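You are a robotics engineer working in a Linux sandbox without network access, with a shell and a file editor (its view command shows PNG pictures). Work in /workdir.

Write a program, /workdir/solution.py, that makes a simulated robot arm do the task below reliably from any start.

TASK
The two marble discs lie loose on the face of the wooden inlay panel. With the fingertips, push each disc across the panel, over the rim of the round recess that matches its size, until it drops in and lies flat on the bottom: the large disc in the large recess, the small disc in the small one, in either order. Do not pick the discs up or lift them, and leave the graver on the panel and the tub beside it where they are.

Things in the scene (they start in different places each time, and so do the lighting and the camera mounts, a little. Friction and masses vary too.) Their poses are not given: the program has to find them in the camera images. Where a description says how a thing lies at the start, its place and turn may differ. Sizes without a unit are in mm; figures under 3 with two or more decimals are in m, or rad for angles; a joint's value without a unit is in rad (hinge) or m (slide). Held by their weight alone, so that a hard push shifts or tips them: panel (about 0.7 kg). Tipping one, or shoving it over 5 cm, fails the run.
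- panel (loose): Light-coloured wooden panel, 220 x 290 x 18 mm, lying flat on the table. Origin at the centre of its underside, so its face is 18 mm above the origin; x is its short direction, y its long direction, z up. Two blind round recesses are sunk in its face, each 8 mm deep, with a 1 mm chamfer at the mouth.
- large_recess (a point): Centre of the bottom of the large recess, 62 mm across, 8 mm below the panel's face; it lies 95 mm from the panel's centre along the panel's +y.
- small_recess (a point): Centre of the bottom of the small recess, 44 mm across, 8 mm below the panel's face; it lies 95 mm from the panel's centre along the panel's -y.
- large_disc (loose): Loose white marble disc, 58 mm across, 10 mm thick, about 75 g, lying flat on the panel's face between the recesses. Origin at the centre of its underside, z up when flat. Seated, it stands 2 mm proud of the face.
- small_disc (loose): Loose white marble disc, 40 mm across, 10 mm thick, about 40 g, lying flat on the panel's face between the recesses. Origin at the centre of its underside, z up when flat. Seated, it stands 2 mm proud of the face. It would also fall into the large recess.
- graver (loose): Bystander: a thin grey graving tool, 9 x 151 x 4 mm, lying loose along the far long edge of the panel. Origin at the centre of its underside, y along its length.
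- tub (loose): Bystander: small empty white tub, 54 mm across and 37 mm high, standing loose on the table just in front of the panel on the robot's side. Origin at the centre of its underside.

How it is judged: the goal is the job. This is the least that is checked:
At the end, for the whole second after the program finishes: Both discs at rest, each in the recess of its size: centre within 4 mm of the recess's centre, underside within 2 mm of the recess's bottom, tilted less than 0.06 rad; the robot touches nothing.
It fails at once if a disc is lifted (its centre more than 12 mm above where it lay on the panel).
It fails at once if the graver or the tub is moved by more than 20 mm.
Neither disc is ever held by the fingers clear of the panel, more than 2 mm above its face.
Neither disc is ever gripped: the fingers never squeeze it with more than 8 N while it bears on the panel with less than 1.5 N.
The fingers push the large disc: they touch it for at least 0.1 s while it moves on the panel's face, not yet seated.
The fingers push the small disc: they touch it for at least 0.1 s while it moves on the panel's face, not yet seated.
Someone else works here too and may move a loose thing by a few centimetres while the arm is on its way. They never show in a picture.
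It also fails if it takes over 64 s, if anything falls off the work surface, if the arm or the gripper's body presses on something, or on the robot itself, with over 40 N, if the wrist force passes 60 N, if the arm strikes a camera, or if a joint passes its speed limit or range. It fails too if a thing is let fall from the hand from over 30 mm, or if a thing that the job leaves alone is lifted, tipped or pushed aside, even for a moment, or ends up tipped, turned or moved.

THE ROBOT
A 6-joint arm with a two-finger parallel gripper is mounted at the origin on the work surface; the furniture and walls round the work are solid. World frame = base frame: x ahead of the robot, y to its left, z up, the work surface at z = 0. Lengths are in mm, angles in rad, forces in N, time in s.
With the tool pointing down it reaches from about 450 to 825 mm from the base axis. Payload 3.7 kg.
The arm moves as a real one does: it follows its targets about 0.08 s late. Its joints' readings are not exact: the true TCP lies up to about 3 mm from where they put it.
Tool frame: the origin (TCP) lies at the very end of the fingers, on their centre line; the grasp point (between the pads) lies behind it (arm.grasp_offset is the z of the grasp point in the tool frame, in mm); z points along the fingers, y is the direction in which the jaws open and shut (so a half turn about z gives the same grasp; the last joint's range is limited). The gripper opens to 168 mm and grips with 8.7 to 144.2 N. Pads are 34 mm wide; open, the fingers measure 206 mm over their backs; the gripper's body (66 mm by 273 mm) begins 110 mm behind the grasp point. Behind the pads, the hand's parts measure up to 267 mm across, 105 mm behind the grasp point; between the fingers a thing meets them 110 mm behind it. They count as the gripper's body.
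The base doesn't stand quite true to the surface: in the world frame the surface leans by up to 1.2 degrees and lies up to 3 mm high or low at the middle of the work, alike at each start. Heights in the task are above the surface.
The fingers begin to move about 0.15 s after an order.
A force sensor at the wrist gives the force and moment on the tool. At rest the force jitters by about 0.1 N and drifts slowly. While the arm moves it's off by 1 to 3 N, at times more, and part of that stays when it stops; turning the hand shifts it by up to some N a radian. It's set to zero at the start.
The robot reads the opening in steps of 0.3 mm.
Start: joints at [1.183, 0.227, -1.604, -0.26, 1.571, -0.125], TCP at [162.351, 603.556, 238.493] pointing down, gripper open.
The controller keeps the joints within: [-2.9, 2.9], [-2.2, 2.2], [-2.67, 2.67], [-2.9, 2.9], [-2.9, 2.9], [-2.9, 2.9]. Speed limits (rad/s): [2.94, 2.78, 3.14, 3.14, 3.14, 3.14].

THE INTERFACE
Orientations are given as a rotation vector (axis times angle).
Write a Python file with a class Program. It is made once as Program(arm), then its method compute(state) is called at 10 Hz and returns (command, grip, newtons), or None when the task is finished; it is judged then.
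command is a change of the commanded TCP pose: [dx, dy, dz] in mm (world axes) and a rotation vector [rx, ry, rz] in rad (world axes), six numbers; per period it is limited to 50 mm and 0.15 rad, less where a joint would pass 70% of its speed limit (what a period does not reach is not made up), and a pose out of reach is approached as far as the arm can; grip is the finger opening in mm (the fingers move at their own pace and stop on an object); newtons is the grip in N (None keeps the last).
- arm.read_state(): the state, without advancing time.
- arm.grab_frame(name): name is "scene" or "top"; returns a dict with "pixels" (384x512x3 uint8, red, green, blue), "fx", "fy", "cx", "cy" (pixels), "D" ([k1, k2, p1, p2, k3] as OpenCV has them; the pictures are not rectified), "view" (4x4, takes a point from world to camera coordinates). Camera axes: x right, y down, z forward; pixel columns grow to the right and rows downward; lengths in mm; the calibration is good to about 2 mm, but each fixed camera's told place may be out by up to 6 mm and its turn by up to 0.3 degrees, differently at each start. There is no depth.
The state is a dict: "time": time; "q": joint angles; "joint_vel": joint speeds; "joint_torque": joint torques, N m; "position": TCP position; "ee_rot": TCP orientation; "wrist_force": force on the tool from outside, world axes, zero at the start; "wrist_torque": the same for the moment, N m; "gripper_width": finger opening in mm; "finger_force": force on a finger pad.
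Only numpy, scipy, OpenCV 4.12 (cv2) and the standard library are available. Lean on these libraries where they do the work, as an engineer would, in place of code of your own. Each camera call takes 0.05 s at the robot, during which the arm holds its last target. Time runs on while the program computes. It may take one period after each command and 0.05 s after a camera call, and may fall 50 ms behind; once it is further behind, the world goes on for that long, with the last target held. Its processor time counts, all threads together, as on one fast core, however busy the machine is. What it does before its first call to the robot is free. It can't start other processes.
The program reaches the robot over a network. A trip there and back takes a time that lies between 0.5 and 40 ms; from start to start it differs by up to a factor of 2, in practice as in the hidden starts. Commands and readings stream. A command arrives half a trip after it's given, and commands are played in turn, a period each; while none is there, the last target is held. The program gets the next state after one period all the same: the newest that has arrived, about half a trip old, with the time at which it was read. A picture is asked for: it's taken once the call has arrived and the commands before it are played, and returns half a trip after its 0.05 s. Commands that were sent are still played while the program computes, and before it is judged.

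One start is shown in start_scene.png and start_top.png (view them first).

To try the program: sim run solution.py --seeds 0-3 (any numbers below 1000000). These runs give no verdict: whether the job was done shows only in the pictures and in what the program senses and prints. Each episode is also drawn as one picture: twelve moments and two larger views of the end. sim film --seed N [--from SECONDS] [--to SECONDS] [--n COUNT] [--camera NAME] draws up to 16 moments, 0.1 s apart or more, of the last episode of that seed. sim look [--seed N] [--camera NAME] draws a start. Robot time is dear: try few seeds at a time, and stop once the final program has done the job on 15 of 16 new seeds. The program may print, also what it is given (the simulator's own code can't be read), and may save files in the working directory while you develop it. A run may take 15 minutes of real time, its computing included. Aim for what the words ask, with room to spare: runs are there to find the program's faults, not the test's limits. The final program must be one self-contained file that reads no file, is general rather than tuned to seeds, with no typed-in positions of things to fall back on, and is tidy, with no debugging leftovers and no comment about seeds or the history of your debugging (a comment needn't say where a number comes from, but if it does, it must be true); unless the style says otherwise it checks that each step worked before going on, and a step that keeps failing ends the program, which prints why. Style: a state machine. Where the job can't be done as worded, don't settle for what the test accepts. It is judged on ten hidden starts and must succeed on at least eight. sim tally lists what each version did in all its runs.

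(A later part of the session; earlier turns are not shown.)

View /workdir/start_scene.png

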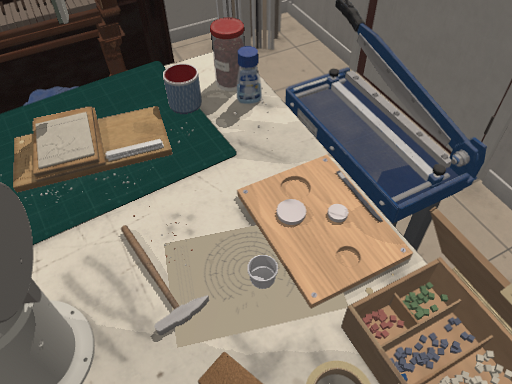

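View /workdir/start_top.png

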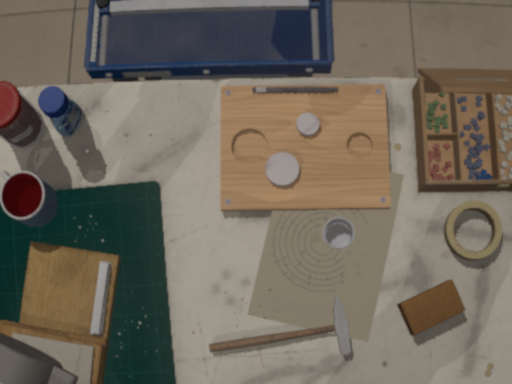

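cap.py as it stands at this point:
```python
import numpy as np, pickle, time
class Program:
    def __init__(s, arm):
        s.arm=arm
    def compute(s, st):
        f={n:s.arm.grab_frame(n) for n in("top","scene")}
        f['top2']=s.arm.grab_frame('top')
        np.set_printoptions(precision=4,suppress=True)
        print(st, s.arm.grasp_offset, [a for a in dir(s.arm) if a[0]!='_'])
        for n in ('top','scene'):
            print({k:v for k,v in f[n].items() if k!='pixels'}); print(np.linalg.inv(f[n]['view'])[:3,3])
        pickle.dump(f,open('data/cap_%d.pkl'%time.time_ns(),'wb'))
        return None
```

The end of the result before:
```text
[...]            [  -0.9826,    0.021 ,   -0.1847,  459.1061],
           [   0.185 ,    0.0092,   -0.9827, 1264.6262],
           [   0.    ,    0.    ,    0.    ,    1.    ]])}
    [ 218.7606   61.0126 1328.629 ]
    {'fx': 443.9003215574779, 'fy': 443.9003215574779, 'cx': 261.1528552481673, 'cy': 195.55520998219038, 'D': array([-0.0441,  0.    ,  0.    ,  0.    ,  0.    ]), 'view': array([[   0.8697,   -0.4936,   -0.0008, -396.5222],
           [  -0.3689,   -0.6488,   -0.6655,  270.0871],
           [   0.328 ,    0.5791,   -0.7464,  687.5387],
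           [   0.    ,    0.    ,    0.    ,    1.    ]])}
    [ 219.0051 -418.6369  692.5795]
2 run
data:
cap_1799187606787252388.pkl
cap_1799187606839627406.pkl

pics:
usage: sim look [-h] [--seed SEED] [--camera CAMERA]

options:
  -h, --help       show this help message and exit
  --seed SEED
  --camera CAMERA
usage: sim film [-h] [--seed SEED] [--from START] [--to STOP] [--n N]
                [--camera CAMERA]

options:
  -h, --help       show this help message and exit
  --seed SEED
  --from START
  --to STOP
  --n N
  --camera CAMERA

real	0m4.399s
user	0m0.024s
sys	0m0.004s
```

```bash
cd /workdir; sed -i 's/^        print(st/        0 and print(st/; s/^            print({k:v.*/            pass/' cap.py; sim run cap.py --seeds 2-15 | tail -3; ls pics; cat > view.py <<'E'
import numpy as np,cv2,pickle,glob
def proj(f,P):
    V=f['view'];c=P@V[:3,:3].T+V[:3,3];x=c[...,:2]/c[...,2:];r=(x**2).sum(-1,keepdims=True)
    return (x*(1+f['D'][0]*r)*[f['fx'],f['fy']]+[f['cx'],f['cy']]).astype(np.float32)
def ortho(f,z,x0=400,x1=850,y0=-260,y1=260,s=1):
    X,Y=np.meshgrid(np.arange(x1,x0,-s),np.arange(y1,y0,-s),indexing='ij')
    m=proj(f,np.dstack([X,Y,X*0+z]));return cv2.remap(f['pixels'][...,::-1].copy(),m,None,cv2.INTER_CUBIC)
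if __name__=='__main__':
  F=[pickle.load(open(p,'rb')) for p in sorted(glob.glob('data/cap*'))]
  for n in('top','scene'):
    im=[ortho(f[n],18) for f in F]
    cv2.imwrite(f'm_{n}.png',np.vstack([np.hstack(im[i:i+4]) for i in range(0,16,4)]))
  print(np.std(F[0]['top']['pixels'].astype(float)-F[0]['top2']['pixels']))
E
python3 view.py
```

View /workdir/m_top.png

View /workdir/m_scene.png

```text
seed 15: ran (1.48 s)
  peaks (forces smoothed over 0.04 s; joint_speed as a share of its limit): {'wrist_N': 0.04, 'joint_speed': 0.0}
14 run
1.0145205784944906
```

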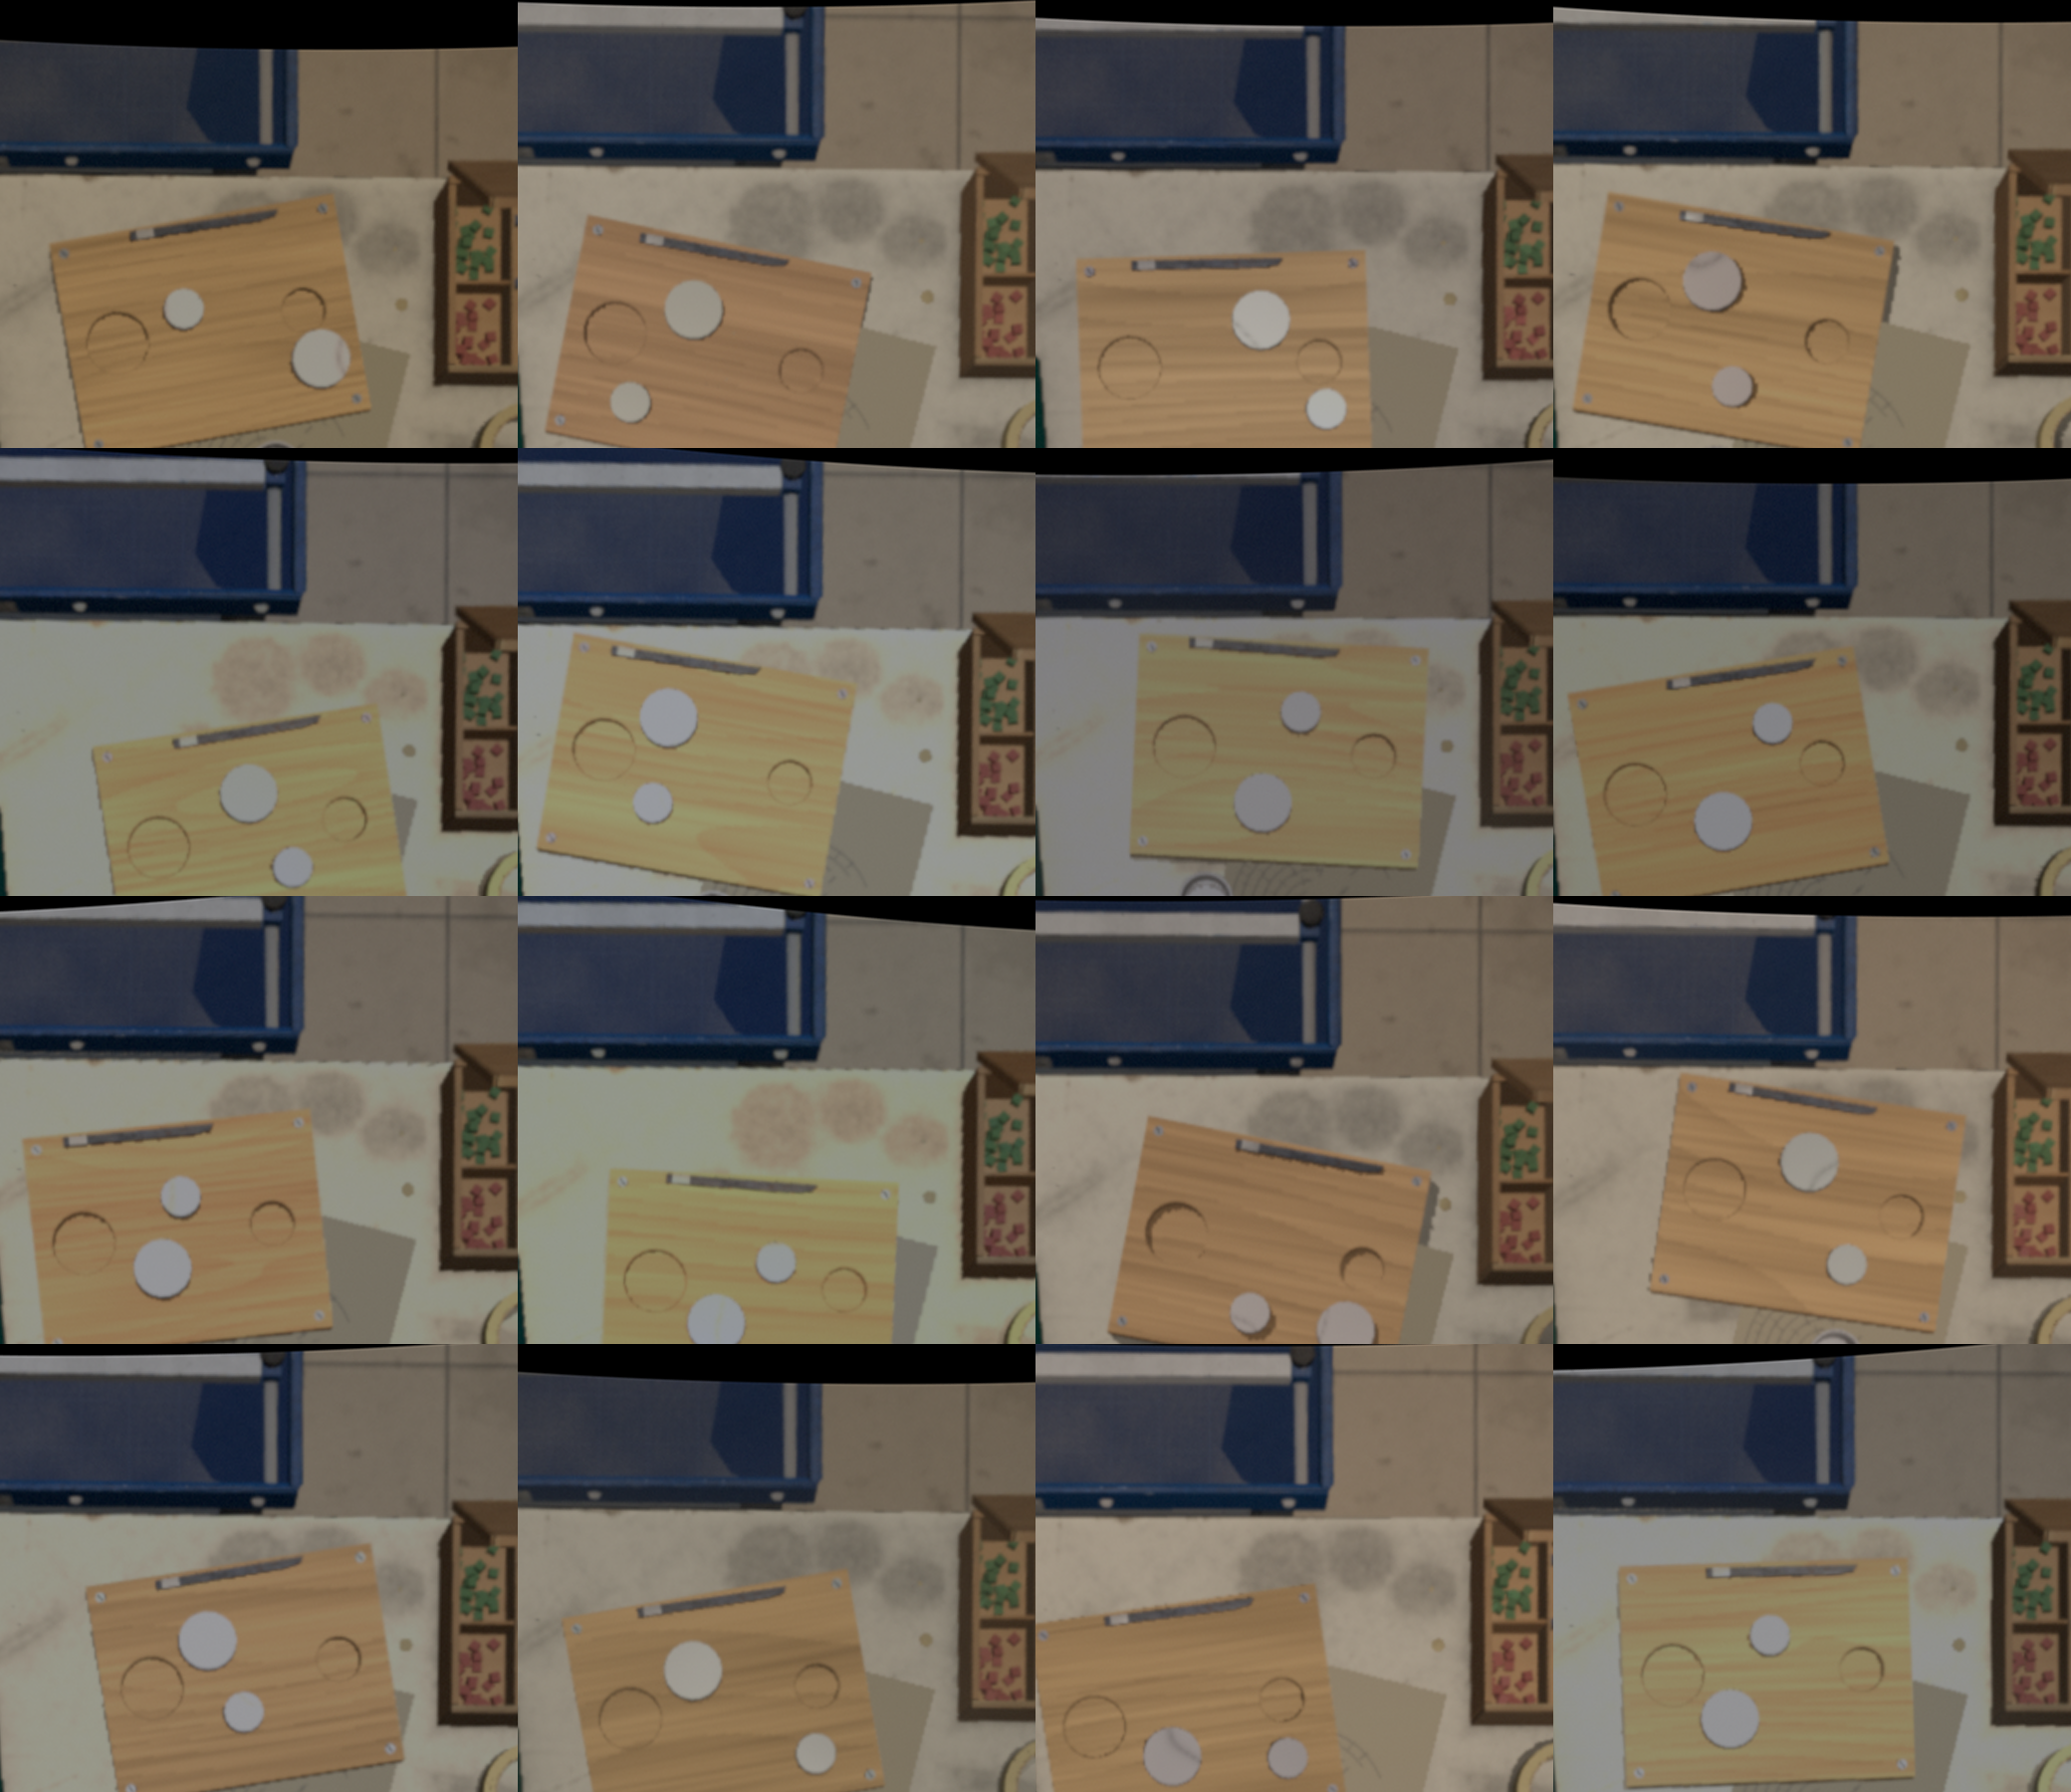

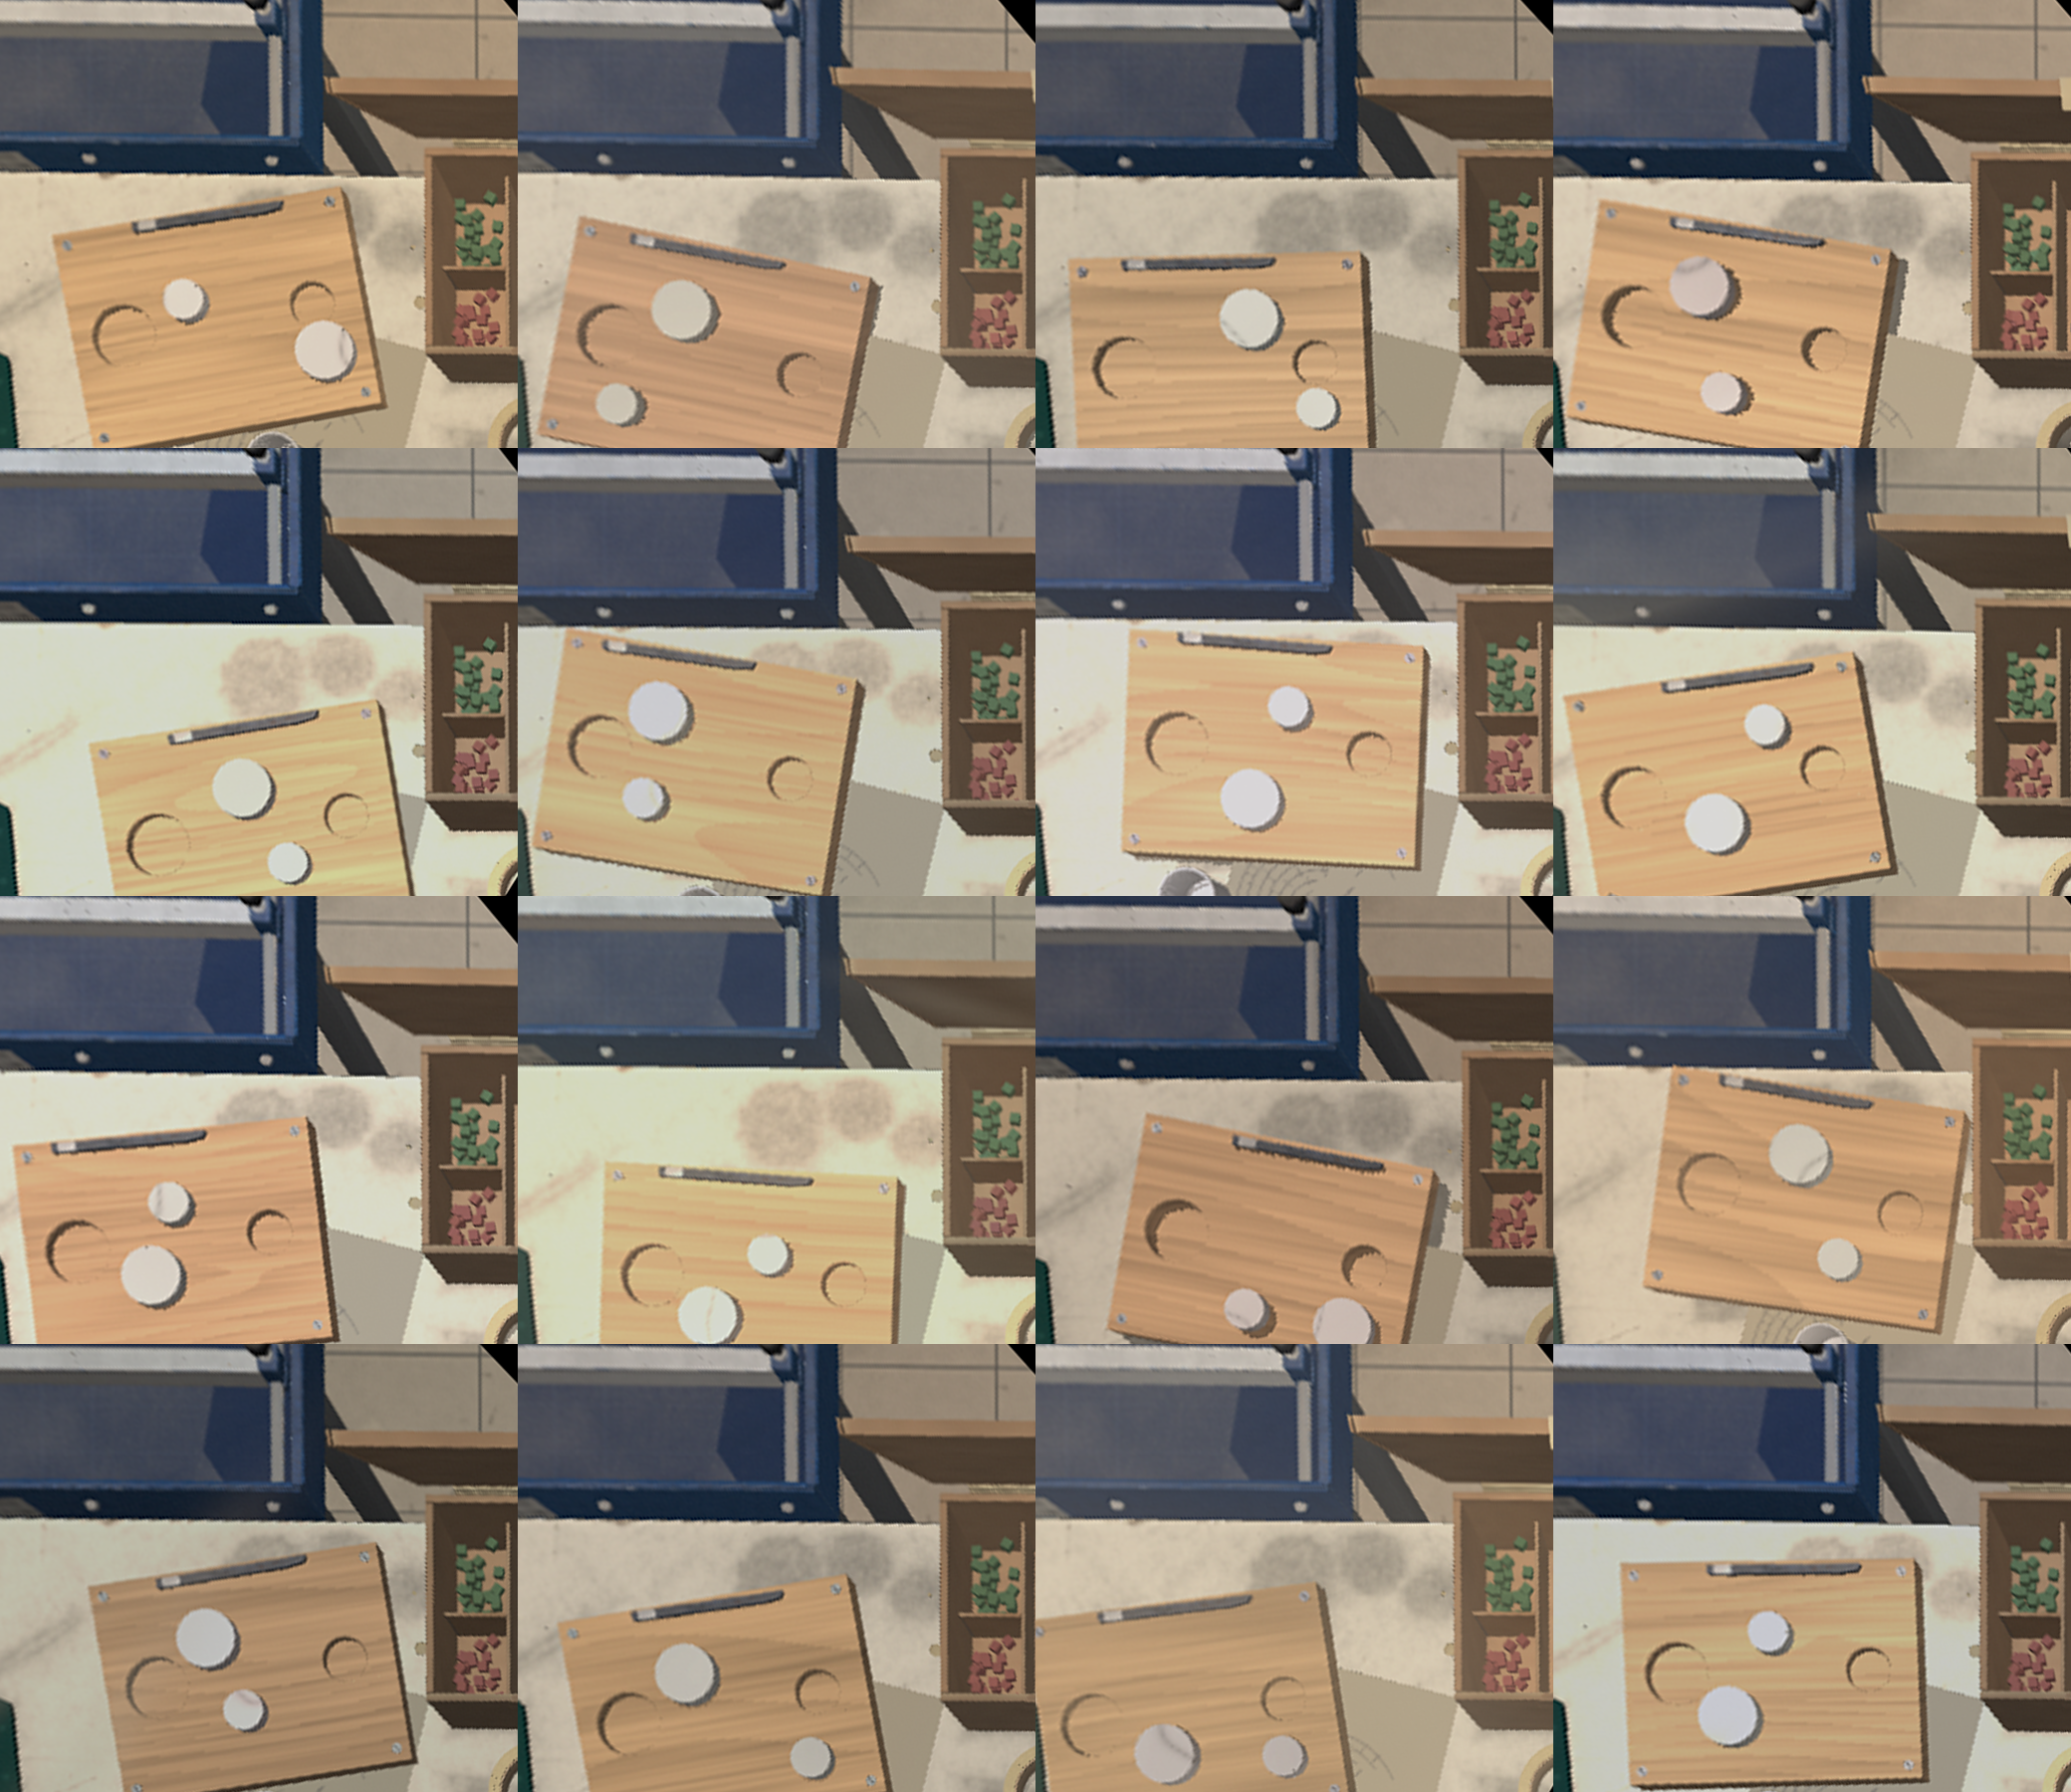

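```bash
cd /workdir; cat > ex1.py <<'E'
import numpy as np, pickle
from scipy.spatial.transform import Rotation as R
def down(yaw,tilt=0): return R.from_rotvec([0,tilt,0])*R.from_euler('z',yaw)*R.from_euler('x',np.pi)
class Program:
    def __init__(s, arm):
        s.arm=arm; st=arm.read_state(); s.p=st['position'].copy(); s.r=R.from_rotvec(st['ee_rot']); s.g=s.run(); s.log=[]; s.fr=[]; s.grip=24
    def go(s,p,r,v=30,w=.12):
        p=np.array(p,float); dr=(r*s.r.inv()).as_rotvec(); d=p-s.p
        n=int(max(np.linalg.norm(d)/v,np.linalg.norm(dr)/w))+1
        for i in range(n): yield np.r_[d/n,dr/n]
        s.p=p; s.r=r
    def snap(s):
        for i in range(4): yield np.zeros(6)
        s.fr.append(dict(st=s.st,**{n:s.arm.grab_frame(n) for n in('top','scene')}))
        print(round(s.st['time'],2),s.p,s.st['position'].round(1),s.st['q'].round(2),s.st['wrist_force'].round(2),s.st['gripper_width'])
    def run(s):
        yield from s.snap()
        yield from s.go([420,300,240],down(1.3))
        yield from s.go([520,0,200],down(1.57))
        yield from s.go([520,0,50],down(1.57)); yield from s.snap()
        yield from s.go([520,0,50],down(.94)); yield from s.snap()
        yield from s.go([520,0,50],down(0)); yield from s.snap()
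        yield from s.go([520,0,50],down(-.63)); yield from s.snap()
        for x in (450,420,390,360,330):
            yield from s.go([x,0,60],down(0)); yield from s.snap()
        s.p=s.st['position'].copy(); s.r=R.from_rotvec(s.st['ee_rot'])
        yield from s.go([480,0,100],down(0,.3)); yield from s.snap()
        yield from s.go([430,-190,380],down(.9,0)); yield from s.snap()
        yield from s.go([380,-240,400],R.from_rotvec([-.45,.4,0])*down(.85)); yield from s.snap()
        yield from s.go([380,-240,400],R.from_rotvec([-.45,.4,0])*down(.85-1.57)); yield from s.snap()
    def compute(s, st):
        s.st=st; c=next(s.g,None); s.log.append((st,c))
        if c is None:
            pickle.dump((s.log,s.fr),open('data/ex1.pkl','wb')); return None
        return c,s.grip,20
E
python3 - <<'E'
import re
s=open('/workdir/ex1.py').read()
# keep well clear of the scene camera
s=s.replace("[430,-190,380],down(.9,0)","[480,-100,250],down(.9,0)").replace("[380,-240,400],R.from_rotvec([-.45,.4,0])","[420,-180,300],R.from_rotvec([-.45,.4,0])")
open('/workdir/ex1.py','w').write(s)
E
sim run ex1.py --seeds 3; python3 - <<'E'
import pickle,cv2,numpy as np
log,fr=pickle.load(open('/workdir/data/ex1.pkl','rb'))
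ids=[1,2,3,4]
cv2.imwrite('/workdir/a.png',np.vstack([np.hstack([fr[i][n]['pixels'][...,::-1] for i in ids]) for ids in([1,2,3,4],[9,11,12,13]) for n in('top','scene')]))
E
```

View /workdir/a.png

```text
seed 3: ran (18.4 s)
  peaks (forces smoothed over 0.04 s; joint_speed as a share of its limit): {'wrist_N': 8.5, 'joint_speed': 0.52}
  printed:
    0.4 [162.17689395 603.1412753  237.95660707] [162.2 603.1 238. ] [ 1.18  0.23 -1.6  -0.26  1.57 -0.13] [-0.04 -0.07 -0.01] 136.94
    4.03 [520.   0.  50.] [ 5.223e+02 -1.000e-01  5.470e+01] [-0.15  0.28 -2.23 -0.96  1.57 -1.72] [ 0.04 -0.11  0.12] 24.048
    5.15 [520.   0.  50.] [5.207e+02 4.000e-01 5.110e+01] [-0.15  0.29 -2.24 -0.96  1.57 -1.09] [ 0.1  -0.11 -0.23] 24.048
    6.47 [520.   0.  50.] [5.202e+02 5.000e-01 5.060e+01] [-0.15  0.29 -2.24 -0.96  1.57 -0.15] [-0.1  -0.54 -0.05] 24.048
    7.6 [520.   0.  50.] [5.201e+02 4.000e-01 5.050e+01] [-0.15  0.29 -2.24 -0.96  1.57  0.48] [-0.27 -0.63 -0.13] 24.048
    8.72 [450.   0.  60.] [449.3   0.6  59.2] [-0.17  0.09 -2.46 -0.97  1.57 -0.17] [-0.31 -0.29 -0.34] 24.048
    9.43 [420.   0.  60.] [4.196e+02 3.000e-01 5.920e+01] [-0.19  0.01 -2.55 -0.98  1.57 -0.19] [-0.21 -0.38 -0.45] 24.048
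    10.15 [390.   0.  60.] [389.4   0.7  59. ] [-0.2  -0.09 -2.64 -0.97  1.57 -0.2 ] [ 0.11 -0.38 -0.12] 24.048
    10.87 [360.   0.  60.] [369.8   0.7  64.4] [-0.21 -0.19 -2.67 -0.89  1.57 -0.21] [-0.03 -0.45 -0.25] 24.048
    11.58 [330.   0.  60.] [355.2   0.8  74.1] [-0.21 -0.3  -2.67 -0.77  1.57 -0.22] [-0.24 -0.34 -0.21] 24.048
    12.6 [480.   0. 100.] [481.6  -0.6 103.7] [-0.14  0.2  -1.91 -0.25  1.53 -0.13] [ 0.06 -0.35  0.75] 24.048
    13.93 [ 480. -100.  250.] [481.  -99.5 250.3] [-0.37 -0.19 -1.99 -0.23  1.57 -1.27] [ 0.19  0.07 -0.63] 24.048
    15.05 [ 420. -180.  300.] [ 421.1 -180.2  302.6] [-0.23 -0.03 -1.64  0.27  1.05 -1.  ] [-0.32 -0.53 -0.1 ] 24.048
    16.98 [ 420. -180.  300.] [ 420.8 -180.4  301.5] [-0.23 -0.03 -1.64  0.27  1.05  0.57] [-0.1  -0.46 -0.11] 24.048
seed 3 drawn, picture: /workdir/pics/film_17_3.png
1 run
```

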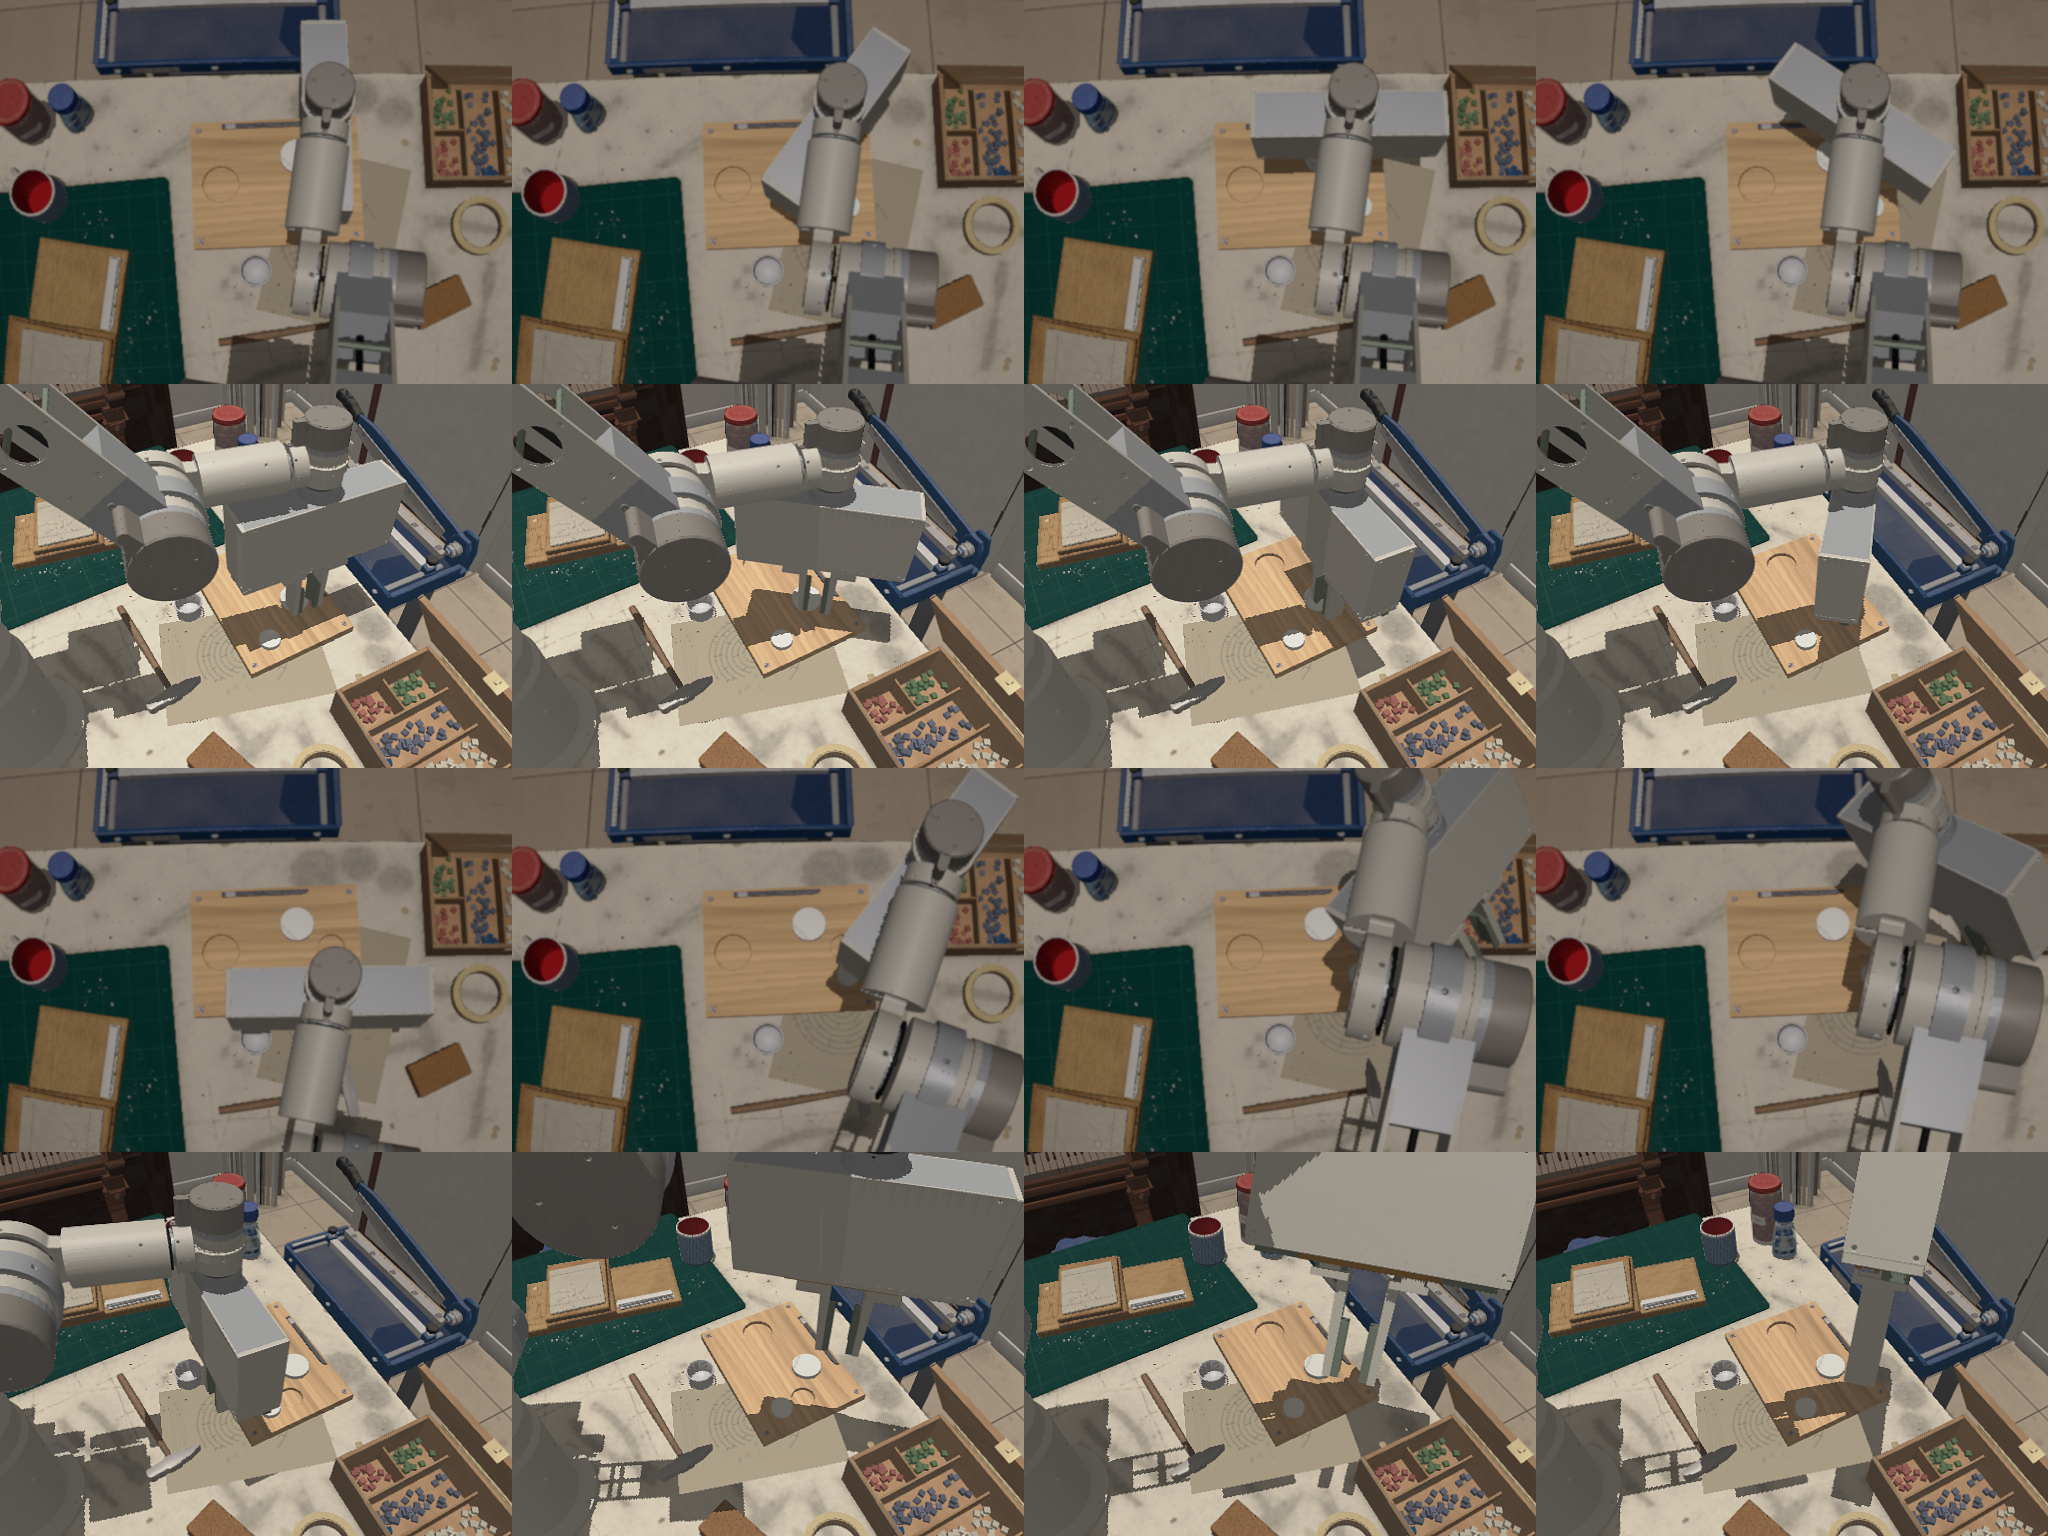

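```bash
cd /workdir; cat > an1.py <<'E'
import pickle,cv2,numpy as np
from view import *
from scipy.spatial.transform import Rotation as R
np.set_printoptions(precision=2,suppress=True,linewidth=200)
log,fr=pickle.load(open('/workdir/data/ex1.pkl','rb'))
o=[]
for i in (2,11,12,13):
    f=fr[i]['scene'];st=fr[i]['st'];r=R.from_rotvec(st['ee_rot']);p=st['position']
    u=proj(f,p);x0,y0=int(u[0])-45,int(u[1])-100
    im=cv2.resize(f['pixels'][y0:y0+125,x0:x0+90,::-1],None,fx=6,fy=6,interpolation=cv2.INTER_CUBIC)
    for sx in(-17,17):
        for sy in(-12,12):
            q=(proj(f,p+r.apply([sx,sy,0]))-[x0,y0]+.5)*6;cv2.circle(im,(int(q[0]),int(q[1])),3,(0,0,255),-1)
    o.append(im)
cv2.imwrite('a.png',np.hstack(o))
P=log[0][0]['position'].copy()
for st,c in log[:75]:
    print(round(st['time'],2),P,st['position']-P,st['wrist_force']);P=P+c[:3]
q=np.array([s['q'] for s,c in log]);p=np.array([s['position'] for s,c in log]);Z=np.array([R.from_rotvec(s['ee_rot']).apply([0,0,1]) for s,c in log])
c,s=np.cos(q[:,0]),np.sin(q[:,0]);a=q[:,1];b=a-q[:,2];g=b+q[:,3]
for A,y in((np.c_[np.sin(a),np.sin(b),np.sin(g),Z[:,0]*c+Z[:,1]*s,a*0+1],p[:,0]*c+p[:,1]*s),(np.c_[np.cos(a),np.cos(b),np.cos(g),Z[:,2],a*0+1],p[:,2])):
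    print(np.linalg.lstsq(A,y,rcond=None)[:2])
print((p[:,1]*c-p[:,0]*s)[:5])
E
python3 an1.py
```

View /workdir/a.png

View /workdir/pics/film_17_3.png

```text
0.0 [162.18 603.14 237.96] [0. 0. 0.] [0. 0. 0.]
0.1 [162.18 603.14 237.96] [ 0.01 -0.    0.01] [-0.07 -0.04 -0.03]
0.2 [162.18 603.14 237.96] [0.01 0.   0.02] [ 0.01 -0.08  0.04]
0.3 [162.18 603.14 237.96] [-0.   -0.    0.01] [-0.04  0.02 -0.05]
0.4 [162.18 603.14 237.96] [0.01 0.   0.02] [-0.04 -0.07 -0.01]
0.62 [180.59 581.49 238.1 ] [-15.58  17.16  -1.45] [-4.72  5.81  1.71]
0.72 [199.01 559.84 238.25] [-17.63  17.49  -3.35] [-0.96  1.3  -1.76]
0.82 [217.42 538.18 238.39] [-15.04  16.92  -0.03] [ 0.88  1.3  -0.76]
0.93 [235.84 516.53 238.54] [-14.12  16.95   1.38] [-0.14  0.15  0.21]
1.02 [254.26 494.88 238.69] [-14.16  16.83   1.04] [-0.47  1.04 -0.26]
1.12 [272.67 473.22 238.83] [-14.21  16.83   0.83] [ 0.   -0.   -1.11]
1.23 [291.09 451.57 238.98] [-14.12  16.93   0.93] [-0.36 -0.24 -0.22]
1.32 [309.5  429.92 239.12] [-13.87  17.19   1.21] [-0.06 -0.21  0.36]
1.43 [327.92 408.26 239.27] [-13.7  17.3   1.4] [0.66 0.11 0.74]
1.52 [346.34 386.61 239.42] [-13.66  17.28   1.41] [-0.79 -1.07 -0.43]
1.62 [364.75 364.96 239.56] [-13.6   17.26   1.42] [-0.77 -0.3   0.49]
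1.73 [383.17 343.31 239.71] [-13.53  17.22   1.45] [ 1.36 -0.35  1.03]
1.82 [401.58 321.65 239.85] [-13.48  17.17   1.46] [ 0.02 -0.49  0.28]
1.93 [420. 300. 240.] [-13.81  16.91   1.16] [ 0.31 -0.88 -0.93]
2.02 [429.09 272.73 236.36] [-6.82 20.98  3.33] [1.14 1.79 1.88]
2.12 [438.18 245.45 232.73] [-6.74 21.09  2.25] [-0.29 -0.18 -0.12]
2.23 [447.27 218.18 229.09] [-6.92 21.06  3.39] [ 0.18 -0.28  0.47]
2.33 [456.36 190.91 225.45] [-6.67 21.13  4.19] [0.96 0.27 0.44]
2.42 [465.45 163.64 221.82] [-6.69 21.09  4.09] [-0.04 -0.92  1.15]
2.52 [474.55 136.36 218.18] [-6.68 21.04  4.27] [-1.09 -0.21  0.09]
2.62 [483.64 109.09 214.55] [-6.5  21.05  4.84] [ 1.3  -0.04 -1.53]
2.73 [492.73  81.82 210.91] [-6.5  21.02  4.89] [1.1  0.3  0.67]
2.83 [501.82  54.55 207.27] [-7.33 20.98  3.83] [-0.28  0.6  -0.1 ]
2.92 [510.91  27.27 203.64] [-7.49 21.01  3.61] [-0.4   0.02 -0.74]
3.02 [520.  -0. 200.] [-7.44 21.04  3.68] [-0.35 -0.59  0.12]
3.12 [520.  -0. 175.] [ 2.07 -1.56 22.08] [ 1.33 -5.87  5.62]
3.23 [520.  -0. 150.] [ 2.44 -3.64 23.19] [-0.05 -1.46  0.21]
3.33 [520.  -0. 125.] [ 0.72 -1.13 21.2 ] [ 0.   -0.19  0.09]
3.42 [520.  -0. 100.] [ 0.88 -0.45 21.21] [-0.98  0.48  0.42]
3.52 [520.  -0.  75.] [ 1.07 -0.43 21.3 ] [-0.36  0.43 -0.18]
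3.62 [520.  -0.  50.] [ 1.16 -0.45 21.27] [ 0.04 -0.5   0.04]
3.73 [520.  -0.  50.] [-3.07  0.18 -2.5 ] [-0.36  0.39 -6.25]
3.83 [520.  -0.  50.] [-4.08  0.35 -5.29] [-0.37  0.13 -2.86]
3.92 [520.  -0.  50.] [ 0.9  -0.16  2.39] [0.79 0.34 1.99]
4.03 [520.  -0.  50.] [ 2.33 -0.14  4.66] [ 0.04 -0.11  0.12]
4.25 [520.  -0.  50.] [0.97 0.23 1.89] [ 0.06 -0.34 -0.34]
4.35 [520.  -0.  50.] [0.82 0.25 1.57] [-0.18 -0.71 -0.53]
4.45 [520.  -0.  50.] [0.85 0.27 1.58] [-0.51 -0.1   0.41]
4.55 [520.  -0.  50.] [0.95 0.26 1.67] [-0.07  0.55  0.07]
4.65 [520.  -0.  50.] [1.04 0.27 1.73] [0.08 0.07 0.14]
4.75 [520.  -0.  50.] [1.1  0.27 1.78] [ 0.2   0.01 -0.17]
4.85 [520.  -0.  50.] [1.16 0.28 1.82] [-0.16  0.25 -0.47]
4.95 [520.  -0.  50.] [1.18 0.28 1.81] [-0.33 -0.02  0.03]
5.05 [520.  -0.  50.] [1.08 0.31 1.57] [ 0.12 -0.18 -0.12]
5.15 [520.  -0.  50.] [0.72 0.37 1.11] [ 0.1  -0.11 -0.23]
5.38 [520.  -0.  50.] [0.32 0.45 0.67] [ 0.48 -0.17 -0.02]
5.47 [520.  -0.  50.] [0.34 0.47 0.69] [-0.04  0.08 -0.57]
5.58 [520.  -0.  50.] [0.34 0.5  0.69] [ 0.39 -0.39  0.09]
5.67 [520.  -0.  50.] [0.35 0.55 0.69] [ 0.07 -0.27  0.36]
5.78 [520.  -0.  50.] [0.36 0.57 0.69] [ 0.51 -0.66 -0.08]
5.88 [520.  -0.  50.] [0.36 0.61 0.69] [-0.42  0.57 -0.23]
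5.97 [520.  -0.  50.] [0.37 0.66 0.7 ] [ 0.4   0.22 -0.12]
6.08 [520.  -0.  50.] [0.37 0.72 0.68] [ 0.07 -0.78  0.04]
6.17 [520.  -0.  50.] [0.37 0.74 0.68] [-0.06 -0.77  0.02]
6.28 [520.  -0.  50.] [0.37 0.73 0.67] [ 0.02 -0.4  -0.19]
6.38 [520.  -0.  50.] [0.34 0.59 0.66] [-0.01 -0.39 -0.19]
6.47 [520.  -0.  50.] [0.23 0.55 0.57] [-0.1  -0.54 -0.05]
6.7 [520.  -0.  50.] [0.17 0.45 0.53] [-0.21  0.17 -0.17]
6.8 [520.  -0.  50.] [0.15 0.42 0.52] [ 0.19 -0.57 -0.52]
6.9 [520.  -0.  50.] [0.15 0.44 0.52] [ 0.16 -0.43 -0.72]
7.0 [520.  -0.  50.] [0.15 0.46 0.52] [ 0.55 -0.61 -0.25]
7.1 [520.  -0.  50.] [0.13 0.47 0.5 ] [ 0.6  -0.16 -0.28]
7.2 [520.  -0.  50.] [0.12 0.47 0.5 ] [-0.12 -0.73 -0.33]
7.3 [520.  -0.  50.] [0.12 0.47 0.49] [-0.09 -0.65 -0.29]
7.4 [520.  -0.  50.] [0.11 0.46 0.49] [-0.22 -0.62 -0.34]
7.5 [520.  -0.  50.] [0.11 0.44 0.49] [-0.13 -0.61 -0.18]
7.6 [520.  -0.  50.] [0.11 0.44 0.49] [-0.27 -0.63 -0.13]
7.82 [508.33  -0.    51.67] [ 8.58  0.8  -1.94] [ 2.48 -1.53  0.36]
7.92 [496.67  -0.    53.33] [ 7.81  1.41 -3.58] [-1.01 -0.29 -0.35]
8.02 [485.  -0.  55.] [ 8.26  1.26 -2.05] [-0.63 -0.85  0.85]
(array([334.6 , 325.74, 230.16, 313.39,  -0.  ]), array([0.]))
(array([334.6 , 325.74, 230.16, 313.39, 309.58]), array([0.]))
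[78.01 78.   78.   78.   78.  ]
```

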